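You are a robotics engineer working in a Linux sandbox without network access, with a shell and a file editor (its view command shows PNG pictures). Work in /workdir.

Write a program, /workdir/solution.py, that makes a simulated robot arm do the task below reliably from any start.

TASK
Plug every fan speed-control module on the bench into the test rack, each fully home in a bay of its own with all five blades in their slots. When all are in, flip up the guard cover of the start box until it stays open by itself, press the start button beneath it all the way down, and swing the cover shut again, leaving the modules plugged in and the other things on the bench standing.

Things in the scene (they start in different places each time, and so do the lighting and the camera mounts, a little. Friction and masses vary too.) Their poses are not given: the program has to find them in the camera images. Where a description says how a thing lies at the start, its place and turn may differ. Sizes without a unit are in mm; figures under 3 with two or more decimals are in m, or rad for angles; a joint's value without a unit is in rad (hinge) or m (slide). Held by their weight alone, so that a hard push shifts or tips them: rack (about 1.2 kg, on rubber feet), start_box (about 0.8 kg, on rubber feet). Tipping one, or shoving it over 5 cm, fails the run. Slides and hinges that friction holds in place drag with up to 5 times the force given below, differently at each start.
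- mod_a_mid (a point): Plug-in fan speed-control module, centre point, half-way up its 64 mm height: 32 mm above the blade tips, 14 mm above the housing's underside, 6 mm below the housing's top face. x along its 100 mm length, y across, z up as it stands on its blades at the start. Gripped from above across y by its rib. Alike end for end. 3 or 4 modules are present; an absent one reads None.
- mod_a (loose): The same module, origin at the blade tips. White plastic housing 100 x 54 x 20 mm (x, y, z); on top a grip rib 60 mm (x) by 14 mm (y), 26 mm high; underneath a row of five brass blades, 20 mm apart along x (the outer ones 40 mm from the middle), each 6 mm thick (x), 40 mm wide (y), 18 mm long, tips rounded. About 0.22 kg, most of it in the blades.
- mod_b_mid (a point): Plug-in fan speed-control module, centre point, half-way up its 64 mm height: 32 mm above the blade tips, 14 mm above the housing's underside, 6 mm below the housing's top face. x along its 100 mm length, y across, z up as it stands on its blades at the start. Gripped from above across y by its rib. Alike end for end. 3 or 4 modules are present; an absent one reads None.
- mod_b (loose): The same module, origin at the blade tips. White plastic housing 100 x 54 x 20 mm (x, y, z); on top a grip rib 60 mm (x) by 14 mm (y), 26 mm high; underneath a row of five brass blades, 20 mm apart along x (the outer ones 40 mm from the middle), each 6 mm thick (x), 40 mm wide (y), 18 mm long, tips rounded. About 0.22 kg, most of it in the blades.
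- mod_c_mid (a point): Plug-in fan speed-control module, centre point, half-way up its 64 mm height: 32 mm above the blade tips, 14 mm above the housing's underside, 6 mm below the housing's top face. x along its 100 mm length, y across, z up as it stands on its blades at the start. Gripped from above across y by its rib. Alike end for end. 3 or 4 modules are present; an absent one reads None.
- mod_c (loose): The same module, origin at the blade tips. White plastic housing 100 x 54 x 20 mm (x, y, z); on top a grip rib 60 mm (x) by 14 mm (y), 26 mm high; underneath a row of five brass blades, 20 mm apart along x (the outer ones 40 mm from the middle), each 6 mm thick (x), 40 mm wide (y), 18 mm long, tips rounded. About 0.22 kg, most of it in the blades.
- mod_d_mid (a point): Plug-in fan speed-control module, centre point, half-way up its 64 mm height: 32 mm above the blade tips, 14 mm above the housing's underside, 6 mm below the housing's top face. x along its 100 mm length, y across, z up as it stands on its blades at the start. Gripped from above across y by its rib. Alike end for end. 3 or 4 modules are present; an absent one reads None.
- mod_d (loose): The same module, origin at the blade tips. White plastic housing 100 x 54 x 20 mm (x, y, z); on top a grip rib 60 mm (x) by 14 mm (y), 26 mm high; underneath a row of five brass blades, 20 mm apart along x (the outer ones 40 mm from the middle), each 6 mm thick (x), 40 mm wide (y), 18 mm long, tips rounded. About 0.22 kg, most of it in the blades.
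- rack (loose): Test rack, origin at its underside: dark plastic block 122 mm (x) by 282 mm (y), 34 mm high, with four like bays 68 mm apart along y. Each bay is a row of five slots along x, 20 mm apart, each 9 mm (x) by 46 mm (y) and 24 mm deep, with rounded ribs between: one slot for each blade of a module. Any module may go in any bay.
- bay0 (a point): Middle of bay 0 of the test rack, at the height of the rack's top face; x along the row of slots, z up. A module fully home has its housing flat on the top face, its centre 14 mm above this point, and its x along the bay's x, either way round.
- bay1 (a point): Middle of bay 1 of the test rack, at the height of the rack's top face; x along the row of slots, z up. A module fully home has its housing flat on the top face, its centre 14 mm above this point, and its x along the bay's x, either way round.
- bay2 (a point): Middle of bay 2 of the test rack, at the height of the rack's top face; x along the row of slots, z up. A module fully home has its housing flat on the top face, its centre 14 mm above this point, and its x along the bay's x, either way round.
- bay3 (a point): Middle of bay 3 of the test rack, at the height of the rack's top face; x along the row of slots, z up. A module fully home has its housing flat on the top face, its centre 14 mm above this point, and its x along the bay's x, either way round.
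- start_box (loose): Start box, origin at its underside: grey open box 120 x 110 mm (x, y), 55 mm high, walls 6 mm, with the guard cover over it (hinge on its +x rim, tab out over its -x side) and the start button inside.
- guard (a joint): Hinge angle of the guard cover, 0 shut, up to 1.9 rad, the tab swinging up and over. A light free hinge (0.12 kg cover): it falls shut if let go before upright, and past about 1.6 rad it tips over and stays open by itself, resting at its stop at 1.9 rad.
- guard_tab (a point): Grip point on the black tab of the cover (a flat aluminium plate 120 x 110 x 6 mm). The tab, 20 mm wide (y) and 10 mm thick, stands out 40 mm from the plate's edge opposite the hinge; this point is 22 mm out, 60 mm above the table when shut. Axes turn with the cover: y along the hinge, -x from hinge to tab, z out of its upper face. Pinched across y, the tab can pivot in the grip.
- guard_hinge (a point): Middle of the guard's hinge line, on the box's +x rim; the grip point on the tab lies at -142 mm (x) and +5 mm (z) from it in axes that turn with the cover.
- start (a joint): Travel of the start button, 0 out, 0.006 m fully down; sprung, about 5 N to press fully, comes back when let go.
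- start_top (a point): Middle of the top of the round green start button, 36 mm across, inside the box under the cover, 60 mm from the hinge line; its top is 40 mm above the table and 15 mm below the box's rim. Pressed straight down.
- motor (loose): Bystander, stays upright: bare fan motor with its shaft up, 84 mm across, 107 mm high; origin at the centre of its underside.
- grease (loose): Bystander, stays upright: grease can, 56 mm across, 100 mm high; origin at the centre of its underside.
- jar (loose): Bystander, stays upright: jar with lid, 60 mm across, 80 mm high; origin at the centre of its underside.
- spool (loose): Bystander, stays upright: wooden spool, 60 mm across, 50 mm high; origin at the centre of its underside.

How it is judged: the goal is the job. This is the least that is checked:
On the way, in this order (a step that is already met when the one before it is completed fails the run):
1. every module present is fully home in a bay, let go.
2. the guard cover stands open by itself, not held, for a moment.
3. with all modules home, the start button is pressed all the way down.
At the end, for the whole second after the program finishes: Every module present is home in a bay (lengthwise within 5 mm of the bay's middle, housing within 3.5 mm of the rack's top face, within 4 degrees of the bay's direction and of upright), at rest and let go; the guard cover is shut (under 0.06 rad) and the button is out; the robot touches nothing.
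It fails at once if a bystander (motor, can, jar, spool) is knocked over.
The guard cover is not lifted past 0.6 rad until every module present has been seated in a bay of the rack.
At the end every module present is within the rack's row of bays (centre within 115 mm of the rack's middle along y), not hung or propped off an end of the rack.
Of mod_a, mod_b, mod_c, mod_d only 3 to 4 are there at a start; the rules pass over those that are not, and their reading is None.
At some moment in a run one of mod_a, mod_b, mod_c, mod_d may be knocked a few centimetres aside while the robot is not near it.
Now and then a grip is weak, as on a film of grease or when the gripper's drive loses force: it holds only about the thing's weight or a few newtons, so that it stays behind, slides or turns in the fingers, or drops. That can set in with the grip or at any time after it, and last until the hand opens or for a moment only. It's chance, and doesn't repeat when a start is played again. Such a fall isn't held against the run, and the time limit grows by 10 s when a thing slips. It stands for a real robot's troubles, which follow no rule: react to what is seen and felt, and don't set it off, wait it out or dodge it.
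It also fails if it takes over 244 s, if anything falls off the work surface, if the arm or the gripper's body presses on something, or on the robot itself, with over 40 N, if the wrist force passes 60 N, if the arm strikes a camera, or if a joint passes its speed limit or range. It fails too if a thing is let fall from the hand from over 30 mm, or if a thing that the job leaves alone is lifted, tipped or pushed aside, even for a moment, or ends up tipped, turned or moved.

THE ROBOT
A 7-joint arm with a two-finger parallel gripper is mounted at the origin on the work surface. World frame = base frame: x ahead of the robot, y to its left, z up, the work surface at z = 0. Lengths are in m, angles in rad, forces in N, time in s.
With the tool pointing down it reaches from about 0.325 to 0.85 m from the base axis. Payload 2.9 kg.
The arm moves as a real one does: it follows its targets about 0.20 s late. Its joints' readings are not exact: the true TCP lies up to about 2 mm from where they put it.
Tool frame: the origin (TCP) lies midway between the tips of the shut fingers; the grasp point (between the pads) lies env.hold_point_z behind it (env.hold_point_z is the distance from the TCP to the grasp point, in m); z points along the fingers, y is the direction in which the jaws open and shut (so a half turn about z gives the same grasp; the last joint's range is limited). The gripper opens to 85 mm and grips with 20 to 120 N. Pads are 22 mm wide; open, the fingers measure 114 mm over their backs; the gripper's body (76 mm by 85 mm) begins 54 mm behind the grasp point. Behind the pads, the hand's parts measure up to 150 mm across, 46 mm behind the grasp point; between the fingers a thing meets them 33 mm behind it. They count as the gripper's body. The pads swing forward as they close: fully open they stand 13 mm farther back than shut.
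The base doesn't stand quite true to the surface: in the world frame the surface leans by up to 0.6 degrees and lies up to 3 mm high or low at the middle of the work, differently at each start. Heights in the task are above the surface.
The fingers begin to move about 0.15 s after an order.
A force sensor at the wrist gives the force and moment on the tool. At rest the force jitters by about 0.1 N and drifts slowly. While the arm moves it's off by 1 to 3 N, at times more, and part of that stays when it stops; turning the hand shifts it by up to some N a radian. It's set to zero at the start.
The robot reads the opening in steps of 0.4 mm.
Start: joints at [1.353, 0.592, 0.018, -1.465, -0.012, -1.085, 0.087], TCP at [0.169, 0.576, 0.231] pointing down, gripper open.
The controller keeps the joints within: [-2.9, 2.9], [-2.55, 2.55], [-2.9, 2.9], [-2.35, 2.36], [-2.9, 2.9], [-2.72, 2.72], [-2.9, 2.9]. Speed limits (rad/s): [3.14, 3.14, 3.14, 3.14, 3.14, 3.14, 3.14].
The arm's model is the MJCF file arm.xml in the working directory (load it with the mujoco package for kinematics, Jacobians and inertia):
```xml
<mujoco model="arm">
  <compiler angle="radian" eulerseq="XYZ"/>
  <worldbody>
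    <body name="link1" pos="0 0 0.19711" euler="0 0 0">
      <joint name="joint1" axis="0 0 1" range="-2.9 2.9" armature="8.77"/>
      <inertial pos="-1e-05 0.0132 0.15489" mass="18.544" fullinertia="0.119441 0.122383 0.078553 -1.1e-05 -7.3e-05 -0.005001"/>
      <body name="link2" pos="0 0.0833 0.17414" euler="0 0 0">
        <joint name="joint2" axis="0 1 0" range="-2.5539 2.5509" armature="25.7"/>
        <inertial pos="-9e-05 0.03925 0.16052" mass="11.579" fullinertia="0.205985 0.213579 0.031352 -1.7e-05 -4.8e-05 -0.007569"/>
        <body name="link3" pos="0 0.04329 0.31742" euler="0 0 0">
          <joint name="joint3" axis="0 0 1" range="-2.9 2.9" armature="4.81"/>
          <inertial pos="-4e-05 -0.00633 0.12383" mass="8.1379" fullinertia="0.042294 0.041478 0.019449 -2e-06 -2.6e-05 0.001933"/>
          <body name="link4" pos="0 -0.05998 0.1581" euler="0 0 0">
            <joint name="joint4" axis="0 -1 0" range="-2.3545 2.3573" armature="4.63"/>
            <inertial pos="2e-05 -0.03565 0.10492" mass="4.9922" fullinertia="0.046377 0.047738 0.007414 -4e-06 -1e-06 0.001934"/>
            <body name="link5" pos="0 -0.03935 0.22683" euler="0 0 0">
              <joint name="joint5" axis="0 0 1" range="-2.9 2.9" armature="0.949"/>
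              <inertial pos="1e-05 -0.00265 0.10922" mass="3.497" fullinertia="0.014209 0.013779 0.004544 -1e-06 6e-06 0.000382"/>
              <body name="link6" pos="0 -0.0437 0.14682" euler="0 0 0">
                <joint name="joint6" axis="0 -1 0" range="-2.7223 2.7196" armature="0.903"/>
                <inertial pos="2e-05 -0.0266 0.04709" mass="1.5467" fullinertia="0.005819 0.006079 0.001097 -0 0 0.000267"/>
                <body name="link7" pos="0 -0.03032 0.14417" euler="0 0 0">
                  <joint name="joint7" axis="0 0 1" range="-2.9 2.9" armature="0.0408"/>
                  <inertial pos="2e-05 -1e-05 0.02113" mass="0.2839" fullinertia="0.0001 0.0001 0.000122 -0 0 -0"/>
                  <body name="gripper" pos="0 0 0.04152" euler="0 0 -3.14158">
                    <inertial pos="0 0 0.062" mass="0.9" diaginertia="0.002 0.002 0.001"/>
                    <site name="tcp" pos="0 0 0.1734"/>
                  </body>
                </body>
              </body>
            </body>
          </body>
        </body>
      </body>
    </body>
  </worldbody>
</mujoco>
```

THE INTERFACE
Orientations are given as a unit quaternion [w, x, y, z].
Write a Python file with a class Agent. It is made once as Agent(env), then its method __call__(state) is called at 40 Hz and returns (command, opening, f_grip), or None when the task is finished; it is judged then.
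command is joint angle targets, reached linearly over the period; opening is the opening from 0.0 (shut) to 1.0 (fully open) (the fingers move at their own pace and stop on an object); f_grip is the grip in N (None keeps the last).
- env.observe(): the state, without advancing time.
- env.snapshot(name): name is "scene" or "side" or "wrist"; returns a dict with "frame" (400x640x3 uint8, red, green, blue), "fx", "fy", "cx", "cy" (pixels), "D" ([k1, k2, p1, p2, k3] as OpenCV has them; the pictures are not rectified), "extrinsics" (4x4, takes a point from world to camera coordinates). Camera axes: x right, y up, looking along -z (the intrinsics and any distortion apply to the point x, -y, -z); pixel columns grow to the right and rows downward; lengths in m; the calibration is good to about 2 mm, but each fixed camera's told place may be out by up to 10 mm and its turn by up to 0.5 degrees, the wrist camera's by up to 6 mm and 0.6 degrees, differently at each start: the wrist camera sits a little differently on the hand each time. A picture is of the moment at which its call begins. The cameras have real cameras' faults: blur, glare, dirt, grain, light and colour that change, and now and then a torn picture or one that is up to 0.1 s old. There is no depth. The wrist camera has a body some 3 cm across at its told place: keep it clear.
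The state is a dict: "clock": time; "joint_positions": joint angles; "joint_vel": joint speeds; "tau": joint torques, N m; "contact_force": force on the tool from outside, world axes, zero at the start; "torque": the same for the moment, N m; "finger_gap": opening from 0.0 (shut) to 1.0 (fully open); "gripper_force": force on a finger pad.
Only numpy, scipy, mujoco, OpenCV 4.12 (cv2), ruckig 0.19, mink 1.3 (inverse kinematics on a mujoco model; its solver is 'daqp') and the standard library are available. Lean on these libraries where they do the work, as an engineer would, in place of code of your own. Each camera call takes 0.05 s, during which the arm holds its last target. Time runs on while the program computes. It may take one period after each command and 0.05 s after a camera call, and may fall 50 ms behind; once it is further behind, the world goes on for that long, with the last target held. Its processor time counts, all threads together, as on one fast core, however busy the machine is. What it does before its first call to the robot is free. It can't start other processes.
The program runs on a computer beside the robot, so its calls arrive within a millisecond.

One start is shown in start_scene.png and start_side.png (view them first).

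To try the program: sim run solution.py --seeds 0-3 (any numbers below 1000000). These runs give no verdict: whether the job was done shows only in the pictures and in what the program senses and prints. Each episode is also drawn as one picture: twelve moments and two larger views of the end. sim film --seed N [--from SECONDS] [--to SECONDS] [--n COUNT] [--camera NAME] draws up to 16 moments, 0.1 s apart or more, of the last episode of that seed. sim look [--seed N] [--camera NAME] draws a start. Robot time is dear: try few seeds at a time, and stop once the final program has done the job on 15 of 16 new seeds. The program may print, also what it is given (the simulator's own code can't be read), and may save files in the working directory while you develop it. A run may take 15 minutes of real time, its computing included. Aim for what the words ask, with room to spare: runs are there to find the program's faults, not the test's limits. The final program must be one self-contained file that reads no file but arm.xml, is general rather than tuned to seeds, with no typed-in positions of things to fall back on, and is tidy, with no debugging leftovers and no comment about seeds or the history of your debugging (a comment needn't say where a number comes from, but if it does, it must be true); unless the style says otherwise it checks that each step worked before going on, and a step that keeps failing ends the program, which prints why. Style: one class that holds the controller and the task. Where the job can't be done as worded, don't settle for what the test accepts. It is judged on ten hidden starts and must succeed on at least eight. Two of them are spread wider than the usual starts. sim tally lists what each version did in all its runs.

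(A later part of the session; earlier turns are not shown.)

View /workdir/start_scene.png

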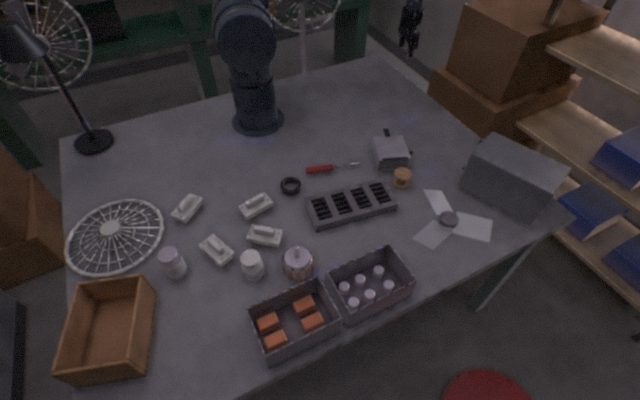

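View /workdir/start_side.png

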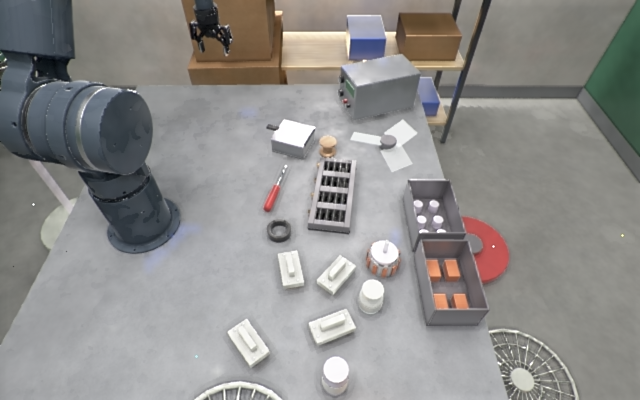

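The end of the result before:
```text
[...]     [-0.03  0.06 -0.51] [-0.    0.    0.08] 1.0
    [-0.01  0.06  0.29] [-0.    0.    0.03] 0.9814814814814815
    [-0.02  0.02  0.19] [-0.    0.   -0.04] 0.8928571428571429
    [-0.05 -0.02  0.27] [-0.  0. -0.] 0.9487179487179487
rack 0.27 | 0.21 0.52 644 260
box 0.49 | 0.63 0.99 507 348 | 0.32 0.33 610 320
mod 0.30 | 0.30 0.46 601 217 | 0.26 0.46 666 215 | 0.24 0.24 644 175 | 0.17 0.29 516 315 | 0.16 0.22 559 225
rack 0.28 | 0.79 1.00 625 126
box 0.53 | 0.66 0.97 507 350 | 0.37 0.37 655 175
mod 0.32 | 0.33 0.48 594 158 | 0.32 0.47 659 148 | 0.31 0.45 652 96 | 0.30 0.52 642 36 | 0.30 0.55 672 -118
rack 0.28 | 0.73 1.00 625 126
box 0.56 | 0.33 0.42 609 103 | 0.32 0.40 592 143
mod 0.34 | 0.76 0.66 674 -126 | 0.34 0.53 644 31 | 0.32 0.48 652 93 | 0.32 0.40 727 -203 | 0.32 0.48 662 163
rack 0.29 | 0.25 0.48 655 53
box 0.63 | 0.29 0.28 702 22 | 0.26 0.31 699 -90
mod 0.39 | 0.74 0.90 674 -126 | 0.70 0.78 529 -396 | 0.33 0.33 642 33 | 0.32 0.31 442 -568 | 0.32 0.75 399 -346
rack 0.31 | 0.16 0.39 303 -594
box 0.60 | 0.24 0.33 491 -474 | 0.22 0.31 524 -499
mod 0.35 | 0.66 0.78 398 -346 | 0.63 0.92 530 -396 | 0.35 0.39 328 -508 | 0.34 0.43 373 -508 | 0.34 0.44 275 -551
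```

```bash
cd /workdir; cat > solution.py <<'E'
"""Plug the fan modules into the test rack, then press the guarded start button.

Everything is located with the wrist camera by fitting outline models to picture edges; the
camera's mount is calibrated on the rack at every start. The task is a generator that yields
once per control period.
"""
from types import SimpleNamespace

import cv2
import mink
import mujoco
import numpy as np
from numpy.linalg import inv, norm
from ruckig import InputParameter, Ruckig, Trajectory
from scipy.optimize import least_squares
from scipy.spatial.transform import Rotation

DT = 0.025
UP = np.array([0.0, 0.0, 1.0])
TOOL_DOWN = np.diag([1.0, -1.0, -1.0, 1.0])
STROKE = 0.085
TRIES = 4

# A thing's frame lies in the middle of the face that the camera sees from above: the rack's top,
# the top of a module's housing, the top of the shut cover. Their heights over the bench:
RACK_TOP, MODULE_TOP, COVER_TOP = 0.034, 0.038, 0.061
BAY_Y = (np.arange(4) - 1.5) * 0.068
HOUSING, BLADE, RIB_WIDTH, TAB_WIDTH = 0.020, 0.018, 0.014, 0.020
HINGE = np.array([0.060, 0.0, -0.006])      # in the box's frame
TAB = np.array([-0.145, 0.0, 0.005])        # where the tab is pinched, from the hinge
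BUTTON = np.array([0.0, 0.0, -0.021])       # in the box's frame
BUTTON_TRAVEL, GUARD_STOP = 0.006, 1.9
TIP_CLEARANCE = 0.004                       # of the fingertips over a gripped module's housing
PINCH_DEPTH = 0.013                         # of the tab's middle behind the fingertips
TRAVEL_HEIGHT = 0.170                       # of the TCP; a held module clears every bystander


def pose(position=(0, 0, 0), rotvec=(0, 0, 0)):
    T = np.eye(4)
    T[:3, :3] = cv2.Rodrigues(np.array(rotvec, float))[0]
    T[:3, 3] = position
    return T


def apply(T, points):
    return points @ T[:3, :3].T + T[:3, 3]


def rotvec_of(T):
    return Rotation.from_matrix(T[:3, :3]).as_rotvec()


def yaw_of(T):
    return np.arctan2(T[1, 0], T[0, 0])


def tilt_of(T):
    return np.arccos(np.clip(T[2, 2], -1, 1))


def distance(A, B):
    """Distance in plan between two frames."""
    return norm(A[:2, 3] - B[:2, 3])


def raised(T, height):
    return pose(UP * height) @ T


def facing_out(T):
    """Of the two frames of a thing that is alike end for end, the one with x away from the base."""
    return T if T[:2, 0] @ T[:2, 3] >= 0 else T @ pose(rotvec=UP * np.pi)


def project(K, points):
    return points[:, :2] / points[:, 2:] * K.diagonal()[:2] + K[:2, 2]


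def sample(image, pixels):
    return cv2.remap(image, pixels.astype(np.float32), None, cv2.INTER_LINEAR)


def rectangle(x0, x1, y0, y1, z, sign):
    """Four edges (axis, place, start, end, z, sign of the brightness step along the axis).

    The sign given is +1 for a bright inside, -1 for a dark one and 0 for either.
    """
    return [(0, x0, y0, y1, z, sign), (0, x1, y0, y1, z, -sign),
            (1, y0, x0, x1, z, sign), (1, y1, x0, x1, z, -sign)]


def outline(edges, spots=(), turn=np.pi, step=0.004):
    """Model made of straight edges and dark round spots (x, y, z, radius); alike after `turn`."""
    rows = []
    for axis, place, start, end, z, sign in edges:
        for s in np.linspace(start + 0.003, end - 0.003, int((end - start) / step)):
            rows.append((s, place, z, 0, 1, 0, sign) if axis else (place, s, z, 1, 0, 0, sign))
    for x, y, z, radius in spots:
        for angle in np.arange(12) * np.pi / 6:
            c, s = np.cos(angle), np.sin(angle)
            rows.append((x + radius * c, y + radius * s, z, c, s, 0, 1))
    rows = np.array(rows)
    return SimpleNamespace(edges=edges, spots=spots, turn=turn, points=rows[:, :3],
                           tangents=np.cross(UP, rows[:, 3:6]), signs=rows[:, 6])


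def bay_mouths(bays):
    return outline([edge for y in BAY_Y[list(bays)]
                    for edge in rectangle(-0.0445, 0.0445, y - 0.023, y + 0.023, 0, -1)], step=0.006)


RACK = bay_mouths(range(4))
MODULE = outline(rectangle(-0.050, 0.050, -0.027, 0.027, 0, 1),
                 [(x, y, 0.0005, 0.004) for x in (-0.041, 0.041) for y in (-0.012, 0.012)])
SHUT_COVER = outline(
    rectangle(-0.100, -0.056, -0.010, 0.010, 0.004, -1)                         # tab
    + [(0, 0.056, -0.045, 0.045, 0, -1)]                                        # hinge bar
    + [(1, y, -0.060, 0.054, 0, 0) for y in (-0.055, 0.055)]                    # plate's sides
    + [(0, -0.060, -0.055, -0.012, 0, 0), (0, -0.060, 0.012, 0.055, 0, 0)],     # plate's front
    turn=2 * np.pi, step=0.003)

# How far a fit may leave its guess: standard deviations along and about the thing's own axes.
ON_BENCH = (0.02, 0.02, 0.002, 0, 0, 0.1)
ANYHOW = (0.02, 0.02, 0.02, 0.2, 0.2, 0.1)
IN_HAND = (0.01, 0.001, 0.005, 0, 0.1, 0.005)
MOUNT = (0.004, 0.004, 0.004, 0.007, 0.007, 0.007)


class Agent:
    def __init__(self, env):
        cv2.setNumThreads(1)
        self.env = env
        self.model = mujoco.MjModel.from_xml_path("arm.xml")
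        self.data = mujoco.MjData(self.model)
        self.joints = mink.Configuration(self.model)
        self.tool_task = mink.FrameTask("tcp", "site", 1.0, 0.5, lm_damping=1e-3)
        self.elbow_task = mink.PostureTask(self.model, 1e-4 + 1e-2 * np.eye(7)[2], gain=0.02)
        self.limits = [mink.ConfigurationLimit(self.model),
                       mink.VelocityLimit(self.model, {f"joint{i}": 2.3 for i in range(1, 8)})]
        self.state = env.observe()
        self.joints.update(np.array(self.state["joint_positions"]))
        self.elbow_task.set_target(self.joints.q)
        self.target = self.tcp()
        self.opening, self.grip = 1.0, 40.0
        self.mount = None               # the camera in the tool's frame, with OpenCV's axes
        self.rack = self.box = None
        self.free_bays = list(range(4))
        self.held = None                # the gripped module in the tool's frame
        self.task = self.run()

    def __call__(self, state):
        self.state = state
        try:
            next(self.task)
        except StopIteration:
            return None
        except RuntimeError as reason:
            self.say(f"giving up: {reason}")
            return None
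        return self.joints.q, self.opening, self.grip

    def say(self, text):
        print(f"[{self.state['clock']:5.1f} s] {text}")

    # ------------------------------------------------------------------ motion

    def tcp(self):
        self.data.qpos[:] = self.state["joint_positions"]
        mujoco.mj_kinematics(self.model, self.data)
        T = pose(self.data.site("tcp").xpos)
        T[:3, :3] = self.data.site("tcp").xmat.reshape(3, 3)
        return T

    def force(self):
        return np.array(self.state["contact_force"])

    def gap(self):
        return self.state["finger_gap"] * STROKE

    def holds(self, width):
        return abs(self.gap() - width) < 0.004

    def aim(self, T):
        self.target = T
        self.tool_task.set_target(mink.SE3.from_matrix(T))
        for _ in range(2):
            velocity = mink.solve_ik(self.joints, [self.tool_task, self.elbow_task], DT / 2, "daqp",
                                     damping=1e-6, limits=self.limits)
            self.joints.integrate_inplace(velocity, DT / 2)

    def wait(self, seconds):
        for _ in range(round(seconds / DT)):
            yield

    def settle(self):
        """Wait until the lagging arm has come to rest."""
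        yield from self.wait(0.2)
        for _ in range(12):
            before = self.tcp()
            yield from self.wait(0.1)
            change = inv(before) @ self.tcp()
            if norm(change[:3, 3]) + 0.2 * norm(rotvec_of(change)) < 0.0005:
                return

    def follow(self, path, length, speed, while_true=lambda: True, max_force=25.0):
        """Run along path(0..1). Halts and returns False on a bump or when the condition ends."""
        request, profile = InputParameter(1), Trajectory(1)
        length = max(length, 1e-4)
        request.current_position, request.target_position = [0.0], [length]
        request.max_velocity, request.max_acceleration, request.max_jerk = [speed], [0.9], [6.0]
        Ruckig(1).calculate(request, profile)
        rest = self.force()
        for t in np.arange(DT, profile.duration + DT, DT):
            if norm(self.force() - rest) > max_force:
                self.aim(self.tcp())
                return False
            if not while_true():
                return False
            self.aim(path(profile.at_time(min(t, profile.duration))[0][0] / length))
            yield
        return True

    def move(self, goal, speed=0.35, **guards):
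        start = self.target
        change = inv(start) @ goal
        shift, turn = change[:3, 3], rotvec_of(change)
        return (yield from self.follow(lambda u: start @ pose(u * shift, u * turn),
                                       max(norm(shift), 0.25 * norm(turn)), speed, **guards))

    def at_travel_height(self, T):
        return raised(T, max(TRAVEL_HEIGHT - T[2, 3], 0))

    def travel(self, goal):
        """Rise clear of everything on the bench, then go to a pose over it."""
        if self.target[2, 3] < TRAVEL_HEIGHT - 0.02:
            yield from self.move(self.at_travel_height(self.target))
        if not (yield from self.move(goal)):
            raise RuntimeError("the hand bumped into something on its way")

    def feel_down(self, depth, push, speed=0.012):
        """Creep down, giving way sideways, until pushing that hard. Returns False if nothing is met."""
        rest, place, floor = self.force(), self.target[:2, 3].copy(), self.target[2, 3] - depth
        pushing = 0
        for _ in range(round((depth / speed + 3.0) / DT)):
            force = self.force() - rest
            pushing = pushing + 1 if force[2] > 0.8 * push else 0
            if pushing >= 8 or self.target[2, 3] < floor:
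                break
            give = np.clip(0.001 * (force[:2] - np.clip(force[:2], -2, 2)), -0.005, 0.005)
            place += give * DT
            across = give + 1.5 * (place - self.tcp()[:2, 3])
            down = speed if force[2] < 0.4 * push else max(0.0006 * (push - force[2]), -speed)
            self.aim(pose(np.r_[across, -down] * DT) @ self.target)
            yield
        return pushing > 0

    def fingers(self, width, grip=40.0):
        """Order the fingers to a width and wait until they stop."""
        self.opening, self.grip = width / STROKE, grip
        yield from self.wait(0.25)
        for _ in range(15):
            before = self.gap()
            yield from self.wait(0.125)
            if abs(self.gap() - before) < 0.0005:
                return

    # ------------------------------------------------------------------ vision

    def look(self):
        """A rectified wrist picture from rest: the median of three, against grain and tearing."""
        yield from self.settle()
        shots = [self.env.snapshot("wrist") for _ in range(3)]
        self.state = self.env.observe()
        shot = shots[-1]
        if self.mount is None:
            self.mount = inv(shot["extrinsics"] @ self.tcp()) @ np.diag([1, -1, -1, 1])
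        K = np.array([[shot["fx"], 0, shot["cx"]], [0, shot["fy"], shot["cy"]], [0, 0, 1]])
        a, b, c = (each["frame"] for each in shots)
        rgb = cv2.undistort(np.clip(a, np.minimum(b, c), np.maximum(b, c)), K, np.array(shot["D"]))
        grey = cv2.GaussianBlur(cv2.cvtColor(rgb.astype(np.float32), cv2.COLOR_RGB2GRAY), (0, 0), 0.7)
        clear = np.zeros_like(grey)     # the part of the picture that the hand never hides
        clear[4:222, 4:-4] = 1
        if self.gap() > 0.9 * STROKE:
            clear[4:320, 230:415] = 1
        elif self.holds(RIB_WIDTH):
            clear[4:250, 4:268] = clear[4:250, 378:-4] = 1
        view = SimpleNamespace(K=K, rgb=rgb, grey=grey, clear=clear, tcp=self.tcp())
        yield
        return view

    def look_from(self, goal):
        if self.target[2, 3] < TRAVEL_HEIGHT - 0.02:
            yield from self.move(self.at_travel_height(self.target))
        self.opening = 1.0
        yield from self.travel(goal)
        return (yield from self.look())

    def vantage(self, point, yaw, away, pitch=0.0, roll=0.0):
        """Tool pose from which the camera has the point in the clear part of its picture."""
        sight = Rotation.from_euler("ZYX", [yaw, pitch, roll]).as_rotvec()
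        eye = pose(point, sight) @ pose(UP * away)
        return eye @ pose(rotvec=(0, -0.07, 0)) @ TOOL_DOWN @ pose(-self.mount[:3, 3])

    def over_module(self, module):
        return self.vantage(module[:3, 3], yaw_of(module), 0.27)

    def search(self, view, model, height, count, cell=0.0025):
        """Best matches (score 0..1, frame) of a level outline at a height, anywhere in the view."""
        camera = view.tcp @ self.mount
        ray = camera[:3, :3] @ (0, -0.15, 1)
        middle = camera[:3, 3] + ray * (height - camera[2, 3]) / ray[2]
        half = int(0.75 * (camera[2, 3] - height) / cell)
        steps = np.arange(-half, half + 1) * cell
        X, Y = np.meshgrid(middle[0] + steps, middle[1] + steps)
        plane = np.c_[X.ravel(), Y.ravel(), np.full(X.size, height)]
        pixels = project(view.K, apply(inv(camera), plane)).reshape(*X.shape, 2)
        plan = cv2.GaussianBlur(sample(np.log(view.grey + 20), pixels), (0, 0), 0.6)
        seen = cv2.erode(sample(view.clear, pixels), np.ones((5, 5))) > 0.99
        gx, gy = (cv2.Sobel(plan, -1, 1 - k, k, scale=0.25) * seen for k in (0, 1))
        slope = np.hypot(gx, gy) + 1e-6
        strength = slope / (slope + 0.08)
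        dark = cv2.dilate(np.clip((cv2.medianBlur(plan, 5) - plan) / 0.08, 0, 1) * seen, np.ones((3, 3)))

        def at(image, x, y):
            return np.roll(image, (-round(y / cell), -round(x / cell)), (0, 1))

        best, best_yaw = np.zeros_like(plan), np.zeros_like(plan)
        for yaw in np.arange(0, model.turn - 1e-6, np.radians(4)):
            turn = cv2.getRotationMatrix2D((half, half), np.degrees(yaw), 1)
            c, s = float(np.cos(yaw)), float(np.sin(yaw))
            along = [cv2.warpAffine(strength * k * k * k, turn, plan.shape)
                     for k in ((gx * c + gy * s) / slope, (gy * c - gx * s) / slope)]
            score, runs = 0, {}
            for axis, place, start, end, _, sign in model.edges:
                cells, mid = int((end - start) / cell) // 2 * 2 + 1, (start + end) / 2
                key = axis, cells, sign
                if key not in runs:
                    run = cv2.blur(along[axis], (cells, 1) if axis else (1, cells))
                    runs[key] = np.sqrt(np.maximum(run * sign, 0) if sign else abs(run))
                score += at(runs[key], mid, place) if axis else at(runs[key], place, mid)
            if model.spots:
                turned = cv2.warpAffine(dark, turn, plan.shape)
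                score += 0.25 * sum(at(turned, x, y) for x, y, _, _ in model.spots)
            score = cv2.warpAffine(score / (len(model.edges) + 0.25 * len(model.spots)), turn, plan.shape,
                                   flags=cv2.WARP_INVERSE_MAP | cv2.INTER_LINEAR)
            best_yaw[score > best] = yaw
            best = np.maximum(best, score)
        found = []
        for _ in range(count):
            _, score, _, (j, i) = cv2.minMaxLoc(best)
            found.append((score ** 2, pose((X[i, j], Y[i, j], height), UP * best_yaw[i, j])))
            cv2.circle(best, (j, i), int(0.04 / cell), 0, -1)
        return found

    @staticmethod
    def find_edges(view, mount, model, T, reach):
        """For each model point, the picture's edge that lies within reach across the outline."""
        to_camera = inv(view.tcp @ mount) @ T
        points = apply(to_camera, model.points)
        pixels = project(view.K, points)
        along = project(view.K, apply(to_camera, model.points + 1e-4 * model.tangents)) - pixels
        along /= norm(along, axis=1, keepdims=True)
        across = np.c_[-along[:, 1], along[:, 0]]
        span = np.clip(reach * view.K[0, 0] / points[:, 2].mean(), 2, 40)
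        offsets = 0.5 * np.arange(-round(2 * span) - 2, round(2 * span) + 3)
        lines = pixels[:, None] + offsets[:, None] * across[:, None]
        visible = sample(view.clear, lines).min(1) > 0.99
        profile = sum(sample(view.grey, lines + k * along[:, None]) for k in (-1, 0, 1)) / 3
        step = profile[:, 2:] - profile[:, :-2]
        step = np.where(model.signs[:, None] == 0, abs(step), step * model.signs[:, None])
        offsets = offsets[2:-2]
        peaks = step[:, 1:-1] * (step[:, 1:-1] >= step[:, :-2]) * (step[:, 1:-1] > step[:, 2:])
        rows, k = np.arange(len(points)), np.argmax(peaks * np.exp(-0.5 * (offsets / span) ** 2), 1)
        a, b, c = step[rows, k], step[rows, k + 1], step[rows, k + 2]
        shift = offsets[k] + 0.25 * (c - a) / np.maximum(2 * b - a - c, 1e-6)
        ok = visible & (peaks[rows, k] > 2)
        return SimpleNamespace(view=view, points=model.points[ok], signs=model.signs[ok],
                               across=across[ok], pixels=(pixels + shift[:, None] * across)[ok],
                               weights=b[ok] / (b[ok] + 4), visible=visible.sum())

    def fit(self, views, model, guess, slack, mount_slack=(0,) * 6, reaches=(0.006, 0.003, 0.0015)):
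        """Robust fit of an outline, and optionally of the camera's mount, to the views' edges.

        The result's match is the share of the visible outline that lies on an edge.
        """
        sigma = np.r_[slack, mount_slack, 0.3]      # last: how far bright bleeds into dark, in pixels
        free = sigma > 0

        def unpack(u):
            x = np.zeros(len(sigma))
            x[free] = u * sigma[free]
            return guess @ pose(x[:3], x[3:6]), self.mount @ pose(x[6:9], x[9:12]), x[12]

        def errors(u, edges):
            T, mount, bleed = unpack(u)
            return np.concatenate([
                ((project(e.view.K, apply(inv(e.view.tcp @ mount) @ T, e.points)) - e.pixels)
                 * e.across).sum(1) + bleed * e.signs for e in edges])

        def residuals(u, edges, weights, scale):
            r = errors(u, edges) / scale
            return np.r_[weights * scale * np.sign(r) * np.sqrt(np.log1p(r * r)), u]

        u = np.zeros(free.sum())
        for reach in reaches:
            T, mount, _ = unpack(u)
            edges = [self.find_edges(view, mount, model, T, reach) for view in views]
            weights = np.concatenate([e.weights for e in edges])
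            u = least_squares(residuals, u, method="lm", ftol=1e-3, args=(edges, weights, 330 * reach)).x
        T, mount, _ = unpack(u)
        expected = max(sum(e.visible for e in edges), len(model.points) / 4)
        return SimpleNamespace(T=T, mount=mount, match=(abs(errors(u, edges)) < 1).sum() / expected)

    def on_bench(self, T, height):
        """The frame with T's place and heading at a height over the bench, whose plane the rack gives."""
        local = inv(self.rack) @ T
        return self.rack @ pose((*local[:2, 3], height - RACK_TOP), UP * yaw_of(local))

    def over_rack(self, T):
        return np.all(abs((inv(self.rack) @ T)[:2, 3]) < (0.07, 0.15))

    # ------------------------------------------------------------------ finding things

    def sweep(self, bearings):
        """Overlapping pictures of the bench within the arm's reach."""
        views = []
        for bearing in np.radians(bearings):
            goal = pose(rotvec=UP * bearing) @ pose((0.50, 0, 0.44), (0, -0.22, 0)) @ TOOL_DOWN
            views.append((yield from self.look_from(goal)))
        return views

    def find_rack(self, views):
        """Locate the rack, and calibrate the camera's mount by viewing it from all round."""
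        score, rack = max((self.search(view, RACK, RACK_TOP, 1, cell=0.004)[0] for view in views),
                          key=lambda found: found[0])
        if score < 0.25:
            raise RuntimeError("no rack in sight")
        rack, close = facing_out(rack), []
        for yaw, pitch, roll in ((-1.4, 0.3, 0), (-0.7, -0.3, 0), (0.7, -0.3, 0), (1.4, 0.3, 0),
                                 (0, 0.25, 0), (0, 0, 0)):
            goal = self.vantage(rack[:3, 3], yaw_of(rack) + yaw, 0.31, pitch, roll)
            close.append((yield from self.look_from(goal)))
        rack = facing_out(self.search(close[-1], RACK, RACK_TOP, 1)[0][1])
        result = self.fit(close, RACK, rack, (0.02, 0.02, 0.004, 0.01, 0.01, 0.1), MOUNT,
                          (0.012, 0.008, 0.004, 0.002))
        if result.match < 0.6:
            raise RuntimeError("the views of the rack do not agree")
        self.rack, self.mount = result.T, result.mount

    def candidates(self, views, model, height, count):
        """Places on the bench that are worth a close look, the likeliest first."""
        found = []
        for view in views:
            for score, T in self.search(view, model, self.rack[2, 3] - RACK_TOP + height, count):
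                if score > 0.2 and not self.over_rack(T):
                    result = self.fit([view], model, self.on_bench(T, height), ON_BENCH,
                                      reaches=(0.004, 0.002))
                    found.append(SimpleNamespace(T=result.T, merit=score + result.match))
        kept = []
        for one in sorted(found, key=lambda one: -one.merit):
            if one.merit > 0.9 and all(distance(one.T, other.T) > 0.05 for other in kept):
                kept.append(one)
        return kept

    def inspect_module(self, guess):
        """Look closely for a loose module near the guess. Returns its frame, or None."""
        guess = facing_out(guess)
        for _ in range(3):
            view = yield from self.look_from(self.over_module(guess))
            fits = [self.fit([view], MODULE, self.on_bench(T, MODULE_TOP), ON_BENCH)
                    for score, T in self.search(view, MODULE, guess[2, 3], 4) if score > 0.2]
            good = [result.T for result in fits if result.match > 0.55]
            if not good:
                return None
            module = min(good, key=lambda T: distance(T, guess))
            if distance(module, guess) < 0.02:
                return facing_out(module)
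            guess = facing_out(module)
        return None

    # ------------------------------------------------------------------ the modules

    def home(self, bay):
        return self.rack @ pose((0, BAY_Y[bay], HOUSING))

    def check_hold(self):
        """Measure how the module sits in the fingers. Returns how far it has moved since last time."""
        view = yield from self.look()
        if not self.holds(RIB_WIDTH):
            return np.inf
        best = self.fit([view], MODULE, view.tcp @ self.held, IN_HAND)
        if best.match < 0.6:
            best = max((self.fit([view], MODULE, view.tcp @ self.held @ pose(-UP * sunk, (0, pitch, 0)), IN_HAND)
                        for sunk in (0, 0.008, 0.016) for pitch in (-0.2, 0, 0.2)),
                       key=lambda result: result.match)
        if best.match < 0.45:
            return np.inf
        before, self.held = self.held, inv(view.tcp) @ best.T
        change = inv(before) @ self.held
        return max(norm(change[:3, 3]), 0.05 * tilt_of(change))

    def pick(self, module):
        """Grip a module by its rib and lift it a little. Returns whether it came along."""
        grasp = module @ pose(UP * TIP_CLEARANCE) @ TOOL_DOWN
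        self.opening = 0.04 / STROKE
        yield from self.travel(self.at_travel_height(grasp))
        reached = yield from self.move(grasp @ pose(-UP * 0.035), max_force=10)
        yield from self.wait(0.2)
        if not (reached and (yield from self.move(grasp, 0.05, max_force=8))):
            return False
        yield from self.settle()
        yield from self.fingers(0, 70.0)
        self.held = inv(grasp) @ module
        if (yield from self.check_hold()) < 0.008:
            yield from self.move(raised(grasp, 0.012), 0.1)
            if (yield from self.check_hold()) < 0.003:
                return True
            yield from self.feel_down(0.012, 6.0)
        yield from self.fingers(0.04)
        return False

    def carry(self, place, height):
        """Bring the held module to a height over a place. Returns False if it is lost on the way."""
        goal = raised(place, height) @ inv(self.held)
        for waypoint in (self.at_travel_height(self.target), self.at_travel_height(goal), goal):
            if not (yield from self.move(waypoint, 0.3, while_true=lambda: self.holds(RIB_WIDTH))):
                return False
        return True

    def insert(self, bay):
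        """Feel the held module into a bay, trying a little aside if the blades catch."""
        for aside in ((0, 0), (0, 0), (0.003, 0), (-0.003, 0), (0, 0.003), (0, -0.003)):
            if np.isinf((yield from self.check_hold())):
                return False
            seat = self.home(bay) @ pose((*aside, 0)) @ inv(self.held)
            yield from self.move(raised(seat, BLADE + 0.005), 0.1, max_force=10)
            yield from self.settle()
            yield from self.feel_down(BLADE + 0.010, 9.0)
            if self.tcp()[2, 3] < seat[2, 3] + 0.005:
                return True
            self.say("the blades caught on the rack")
            yield from self.move(raised(seat, BLADE + 0.010), 0.1)
        return False

    def put_back(self, place):
        if (yield from self.carry(place, 0.03)):
            yield from self.settle()
            yield from self.feel_down(0.04, 6.0)

    def check_bay(self, bay):
        """See whether a module is home in the bay, and whether the rack has shifted."""
        view = yield from self.look_from(self.over_module(self.home(bay)))
        others = [other for other in self.free_bays if other != bay]
        if others:
            result = self.fit([view], bay_mouths(others), self.rack, (0.005, 0.005, 0, 0, 0, 0.02))
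            if result.match > 0.7:
                self.rack = result.T
        result = self.fit([view], MODULE, self.home(bay), ANYHOW)
        error = inv(self.home(bay)) @ result.T
        return (result.match > 0.5 and np.all(abs(error[:3, 3]) < (0.004, 0.006, 0.004))
                and norm(rotvec_of(error)) < 0.08)

    def plug(self, module):
        """One attempt to plug a module in. The farthest bay goes first, so none is passed over."""
        bay = max(self.free_bays, key=lambda bay: distance(self.home(bay), module))
        if not (yield from self.pick(module)):
            self.say("the grip did not hold the module")
            return module
        inserted = (yield from self.carry(self.home(bay), BLADE + 0.03)) and (yield from self.insert(bay))
        if not inserted and self.holds(RIB_WIDTH):
            self.say("putting the module back to grip it afresh")
            yield from self.put_back(module)
        last_seen = self.on_bench(self.tcp() @ self.held, MODULE_TOP)
        if not self.holds(RIB_WIDTH):
            self.say("the module slipped out of the fingers")
        yield from self.fingers(0.04)
        if inserted and (yield from self.check_bay(bay)):
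            self.free_bays.remove(bay)
            self.say(f"module home in bay {bay}")
            return None
        return last_seen

    def plug_all(self, views):
        for _ in range(TRIES):
            places = [one.T for one in self.candidates(views, MODULE, MODULE_TOP, 7)]
            any_loose = False
            for place in sorted(places, key=lambda T: distance(T, self.rack)):
                for _ in range(TRIES):
                    module = yield from self.inspect_module(place)
                    if module is None:
                        break
                    any_loose = True
                    place = yield from self.plug(module)
                    if place is None:
                        break
                if not self.free_bays:
                    return
            if not any_loose:
                if len(self.free_bays) > 1:
                    raise RuntimeError("a module is missing")
                return
            views = yield from self.sweep((-55, -35, -12, 15))
        raise RuntimeError("a module keeps failing to go in")

    # ------------------------------------------------------------------ the start box

    def see_shut_cover(self, guess):
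        """Look for the shut cover near the guess and, if it is there, update the box's frame."""
        view = yield from self.look_from(
            self.vantage(apply(guess, np.array([-0.02, 0, 0])), yaw_of(guess), 0.33))
        starts = [guess] + [self.on_bench(T, COVER_TOP) for _, T in self.search(view, SHUT_COVER, guess[2, 3], 2)]
        best = max((self.fit([view], SHUT_COVER, T, ON_BENCH) for T in starts), key=lambda result: result.match)
        if best.match < 0.65 or abs(best.T[2, 3] - guess[2, 3]) > 0.005:
            return False
        self.box = best.T
        return True

    def see_button(self):
        """Look for the green button, which shows only under an open cover, and centre the box on it."""
        view = yield from self.look_from(self.vantage(apply(self.box, BUTTON), yaw_of(self.box), 0.36))
        steps = np.arange(-50, 51) * 0.001
        X, Y = np.meshgrid(steps, steps)
        plane = np.c_[X.ravel(), Y.ravel(), np.zeros(X.size)]
        pixels = project(view.K, apply(inv(view.tcp @ self.mount) @ self.box, plane + BUTTON))
        red, green, blue = cv2.split(sample(view.rgb, pixels.reshape(*X.shape, 2)).astype(np.float32))
        greenness = cv2.blur((green - (red + blue) / 2) / (green + 20), (3, 3))
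        spots = plane[greenness.ravel() > max(0.15, 0.5 * greenness.max()), :2]
        if len(spots) < 300:
            return False
        centre, radius = cv2.minEnclosingCircle(np.float32(1000 * spots))
        if abs(radius - 18) < 2.5:
            self.box = self.box @ pose(np.r_[centre, 0] / 1000)
        return True

    def pinch_pose(self, angle):
        """The tool stays upright as the cover swings; the tab pivots between the pads."""
        tab = apply(pose(HINGE, (0, angle, 0)), TAB)
        return self.box @ pose(tab - UP * PINCH_DEPTH) @ TOOL_DOWN

    def swing_cover(self, start, end):
        """Pinch the tab, swing the cover from one angle to the other, let go and rise clear."""
        pinch = self.pinch_pose(start)
        clear = self.pinch_pose(np.pi / 2)[2, 3] + 0.06
        self.opening = 0.05 / STROKE
        yield from self.travel(raised(pinch, clear - pinch[2, 3]))
        reached = yield from self.move(raised(pinch, 0.035), max_force=10)
        yield from self.wait(0.2)
        if reached and (yield from self.move(pinch, 0.05, max_force=6)):
            yield from self.settle()
            yield from self.fingers(0, 20.0)
            swung = yield from self.follow(lambda u: self.pinch_pose(start + u * (end - start)),
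                                           norm(TAB) * abs(end - start), 0.08,
                                           while_true=lambda: self.holds(TAB_WIDTH), max_force=15)
            if not swung:
                self.say("the swing of the cover was cut short")
            yield from self.settle()
            yield from self.fingers(0.05, 20.0)
        yield from self.move(raised(self.target, clear - self.target[2, 3]))

    def open_cover(self, places):
        for place in places:
            if (yield from self.see_shut_cover(place.T)):
                break
        else:
            raise RuntimeError("no start box in sight")
        for _ in range(TRIES):
            yield from self.swing_cover(0.0, GUARD_STOP - 0.05)
            if (yield from self.see_button()):
                self.say("the cover stands open")
                return
            yield from self.see_shut_cover(self.box)
        raise RuntimeError("the cover does not stay open")

    def press_button(self):
        """Press with shut fingers, well past the spring's force, and check that they sank far enough."""
        top = self.box @ pose(BUTTON) @ TOOL_DOWN
        above = raised(top, self.target[2, 3] - top[2, 3])
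        self.opening, self.grip = 0.0, 40.0
        yield from self.travel(above)
        for _ in range(TRIES):
            yield from self.move(raised(top, 0.03), 0.25, max_force=10)
            yield from self.move(raised(top, 0.007), 0.06, max_force=10)
            yield from self.settle()
            firm = yield from self.feel_down(0.022, 16.0, speed=0.008)
            sunk = top[2, 3] - self.tcp()[2, 3]
            yield from self.move(above, max_force=40)
            if firm and sunk > BUTTON_TRAVEL / 2:
                self.say("start button pressed")
                return
        raise RuntimeError("the start button does not go down")

    def shut_cover(self):
        for _ in range(TRIES):
            yield from self.swing_cover(GUARD_STOP, 0.015)
            if (yield from self.see_shut_cover(self.box)):
                self.say("the cover is shut")
                return
            if not (yield from self.see_button()):
                raise RuntimeError("the cover is seen neither shut nor open")
        raise RuntimeError("the cover does not shut")

    def run(self):
        views = yield from self.sweep((50, 25, 0, -25, -48))
        yield from self.find_rack(views)
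        yield from self.plug_all(views)
        yield from self.open_cover(self.candidates(views, SHUT_COVER, COVER_TOP, 5))
        yield from self.press_button()
        yield from self.shut_cover()
E
cat > dev/tail.py <<'E'

import pickle,time
np.set_printoptions(precision=1,suppress=True,linewidth=170)
Base=Agent
def fmt(T): return f"{T[:3,3]*1e3} {np.degrees(Rotation.from_matrix(T[:3,:3]).as_euler('xyz'))}"
class Agent(Base):
    def __init__(s,env):
        s.V=[];s.L=[];s.N=[];super().__init__(env)
    def note(s,t): s.N.append(f"[{s.state['clock']:5.1f}] v{len(s.V)-1} {t}")
    def say(s,t): super().say(t);s.note('** '+t)
    def look(s):
        v=yield from super().look();v.t=s.state['clock'];v.fits=[];s.V.append(v);return v
    def fit(s,views,model,guess,slack,*a,**k):
        r=super().fit(views,model,guess,slack,*a,**k)
        for v in views: v.fits.append((r.match,project(v.K,apply(inv(v.tcp@r.mount)@r.T,model.points))))
        if a: s.note(f'mount {fmt(inv(s.mount)@r.mount)}')
        if 'reaches' not in k and slack is not IN_HAND and r.match>.4: s.note(f"fit {'M' if model is MODULE else 'C' if model is SHUT_COVER else 'R'} {r.match:.2f} {fmt(r.T)} d {fmt(inv(guess)@r.T)}")
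        s.lm=r.match;return r
    def candidates(s,*a):
        r=super().candidates(*a);s.note('cand '+' '.join(f'{o.merit:.2f}{o.T[:2,3]*1e3}' for o in r));return r
    def check_hold(s,*a,**k):
        r=yield from super().check_hold(*a,**k);s.note(f'hold {r*1e3:.1f} m{s.lm:.2f} {fmt(TOOL_DOWN@s.held)} gap {s.gap()*1e3:.1f} gf {s.state["gripper_force"]:.0f}');return r
    def feel_down(s,*a,**k):
        n=len(s.L);T=s.target;r=yield from super().feel_down(*a,**k);F=np.array([l[7:10] for l in s.L[n:]]);s.note(f'feel {r} moved {(s.tcp()-T)[:3,3]*1e3} Fmax {abs(F-F[0]).max(0)}');return r
    def __call__(s,st):
        try: r=super().__call__(st)
        except Exception:
            import traceback;print(traceback.format_exc());r=None
        s.L.append(np.r_[st['clock'],s.tcp()[:3,3],s.target[:3,3],st['contact_force'],s.gap(),st['gripper_force'],st['torque']])
        if r is None or st['clock']>240:
            k=int(abs(s.env.snapshot('side')['extrinsics'][0,3])*1e6);print('log',k)
            pickle.dump(([{a:b for a,b in vars(v).items() if a not in('grey','clear')} for v in s.V],np.array(s.L),s.mount,s.rack),open(f'/workdir/dev/r_{k}.pkl','wb'));open(f'/workdir/dev/r_{k}.txt','w').write('\n'.join(s.N)+'\n');return None
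        return r
E
cat > dev/go.sh <<'E'
cd /workdir; cat solution.py dev/tail.py $2 > dev/dbg.py; sim run dev/dbg.py --seeds $1 | tee dev/last.txt
awk '/^seed [0-9]+:/{s=$2;sub(":","",s)} $1=="log"{system("mv dev/r_"$2".pkl dev/s"s".pkl; mv dev/r_"$2".txt dev/s"s".txt")}' dev/last.txt
E
cat > dev/show.py <<'E'
import sys,pickle,cv2,numpy as np
V,L,*_=pickle.load(open(f'/workdir/dev/s{sys.argv[1]}.pkl','rb'));I=[]
for i in map(int,sys.argv[2:]):
    v=V[i];im=v['rgb'][...,::-1].copy()
    for m,uv in v['fits']:
        if m>.4:
            for p in uv: cv2.circle(im,tuple(int(round(k)) for k in p),1,(0,255,0) if m>.7 else (0,0,255),-1)
    cv2.putText(im,f"v{i} {v['t']:.1f}",(5,390),0,.6,(0,255,255));I.append(im)
while len(I)%3:I.append(I[0]*0)
cv2.imwrite('/workdir/dev/show.png',np.vstack([np.hstack(I[i:i+3]) for i in range(0,len(I),3)]))
E
time bash dev/go.sh 5; cat dev/s5.txt
```

```text
seed 5: ran (129.22 s, 4.25 s of it while the program computed)
  peaks (forces smoothed over 0.04 s; joint_speed as a share of its limit): {'wrist_N': 20.38, 'joint_speed': 0.73}
  printed:
    [ 41.5 s] module home in bay 3
    [ 59.4 s] module home in bay 2
    [ 78.5 s] module home in bay 1
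    [106.7 s] the swing of the cover was cut short
    [115.0 s] the swing of the cover was cut short
    [123.3 s] the swing of the cover was cut short
    [127.8 s] giving up: the cover does not stay open
    log 530346
seed 5 drawn, picture: /workdir/pics/film_6_5.png
1 run
[ 23.0] v10 mount [-1.2  4.3 -0.7] [-0.1  0.2 -0.4]
[ 23.0] v10 fit R 0.97 [602.4  30.8  30.7] [  0.7   0.  -13.7] d [-4.  -0.3 -3.3] [0.7 0.  2.3]
[ 23.0] v10 cand 1.75[ 624.  -284.9] 1.75[ 502.9 -259.5] 1.73[ 420.2 -372.8]
[ 26.0] v11 fit M 0.74 [ 502.4 -258.8   31.3] [ 0.6 -0.4 23.6] d [0.2 0.8 0.6] [-0.   0.  -0.4]
[ 26.0] v11 fit M 0.65 [ 423.1 -367.9   28.9] [ 0.1 -0.7 69.8] d [ 1.   2.3 -0.3] [ 0.   0.  -2.2]
[ 30.0] v12 hold 1.3 m0.87 [ 0.5  0.  -5.2] [0.  0.2 0.1] gap 12.7 gf 69
[ 31.2] v13 hold 0.1 m0.85 [ 0.5  0.  -5.2] [0.  0.  0.1] gap 12.7 gf 68
[ 35.3] v14 hold 0.3 m0.79 [ 0.4 -0.1 -5.1] [ 0.  -0.3  0.1] gap 12.7 gf 68
[ 38.7] v14 feel True moved [  0.    0.1 -24.9] Fmax [ 5.6  1.6 20.3]
[ 41.5] v15 fit R 0.99 [603.1  30.7  30.7] [  0.7   0.  -13.6] d [0.7 0.1 0. ] [-0.   0.   0.1]
[ 41.5] v15 fit M 0.76 [626.8 130.5  52. ] [  1.3   2.8 -13.4] d [-0.4  0.9  0. ] [0.5 2.7 0.1]
[ 41.5] v15 ** module home in bay 3
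[ 44.0] v16 fit M 0.77 [ 622.7 -284.8   30.8] [ 0.  -0.7 78. ] d [-1.2  0.4  0.1] [0. 0. 2.]
[ 48.0] v17 hold 2.3 m0.90 [ 1.8 -0.2 -5.4] [-0. -1.  0.] gap 12.7 gf 69
[ 49.1] v18 hold 0.3 m0.87 [ 1.8 -0.2 -5.5] [-0.  -1.3  0. ] gap 12.7 gf 68
[ 53.1] v19 hold 0.6 m0.86 [ 1.7 -0.1 -4.9] [-0.  -1.3  0. ] gap 12.7 gf 68
[ 56.4] v19 feel True moved [  0.8  -0.6 -24.5] Fmax [ 5.   1.  17.6]
[ 59.4] v20 fit R 1.00 [602.7  30.5  30.7] [  0.7   0.  -13.6] d [-0.3 -0.2  0. ] [-0.  0. -0.]
[ 59.4] v20 fit M 0.73 [612.2  63.7  50.3] [  0.5   1.7 -13.4] d [ 1.4  0.7 -0.8] [-0.2  1.6  0.1]
[ 59.4] v20 ** module home in bay 2
[ 62.0] v21 fit M 0.77 [ 437.8 -404.2   29.1] [ 0.1 -0.7 67.9] d [-0.5  0.9  0.3] [ 0.   0.  -0.1]
[ 63.2] v22 fit M 0.78 [ 437.2 -404.8   29.1] [ 0.1 -0.7 67.9] d [0.5 2.2 0.3] [ 0.   0.  -0.1]
[ 67.2] v23 hold 2.1 m0.90 [ 1.5 -0.2 -5.4] [-0.  -0.4  0. ] gap 12.7 gf 69
[ 68.2] v24 hold 0.4 m0.87 [ 1.5 -0.2 -5.6] [-0.  -0.8  0. ] gap 12.7 gf 68
[ 72.4] v25 hold 0.7 m0.76 [ 1.4 -0.1 -4.9] [-0.  -1.3  0. ] gap 12.7 gf 68
[ 75.8] v25 feel True moved [  0.6  -1.1 -25. ] Fmax [ 5.2  1.8 18.7]
[ 78.5] v26 fit R 1.00 [602.4  30.5  30.7] [  0.7   0.  -13.7] d [-0.3 -0.1  0. ] [ 0.   0.  -0.1]
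[ 78.5] v26 fit M 0.72 [595.1  -5.9  49. ] [ -0.7   2.6 -13.5] d [ 1.4 -2.9 -1.2] [-1.5  2.6  0.1]
[ 78.5] v26 ** module home in bay 1
[ 86.5] v30 cand 
[ 86.5] v30 cand 1.40[428.7 292.6]
[ 91.1] v31 fit C 0.97 [427.9 294.4  59.3] [ 0.7 -0.2  7.3] d [-0.6  1.9 -0.3] [-0.   0.   0.2]
[ 91.1] v31 fit C 0.97 [427.9 294.4  59.4] [ 0.7 -0.2  7.2] d [-0.7 -0.3 -1.2] [ 0.   0.  -0.7]
[102.8] v33 fit C 0.45 [503.5 319.1  61. ] [ 0.7 -0.2  7.6] d [-0.2  2.1 -0.1] [-0.   0.  -0.4]
[106.7] v33 ** the swing of the cover was cut short
[111.2] v35 fit C 0.45 [503.2 319.5  60.8] [ 0.7 -0.2  7.7] d [-0.1  2.3 -0.2] [-0.   0.  -0.3]
[115.0] v35 ** the swing of the cover was cut short
[119.5] v37 fit C 0.44 [503.3 319.1  60.9] [ 0.7 -0.2  7.7] d [-0.1  2.  -0.1] [ 0.   0.  -0.3]
[123.3] v37 ** the swing of the cover was cut short
[127.8] v39 fit C 0.45 [503.3 319.   61. ] [ 0.7 -0.2  7.6] d [-0.1  1.9 -0. ] [ 0.   0.  -0.4]
[127.8] v39 ** giving up: the cover does not stay open

real	4m50.969s
user	0m0.056s
sys	0m0.018s
```

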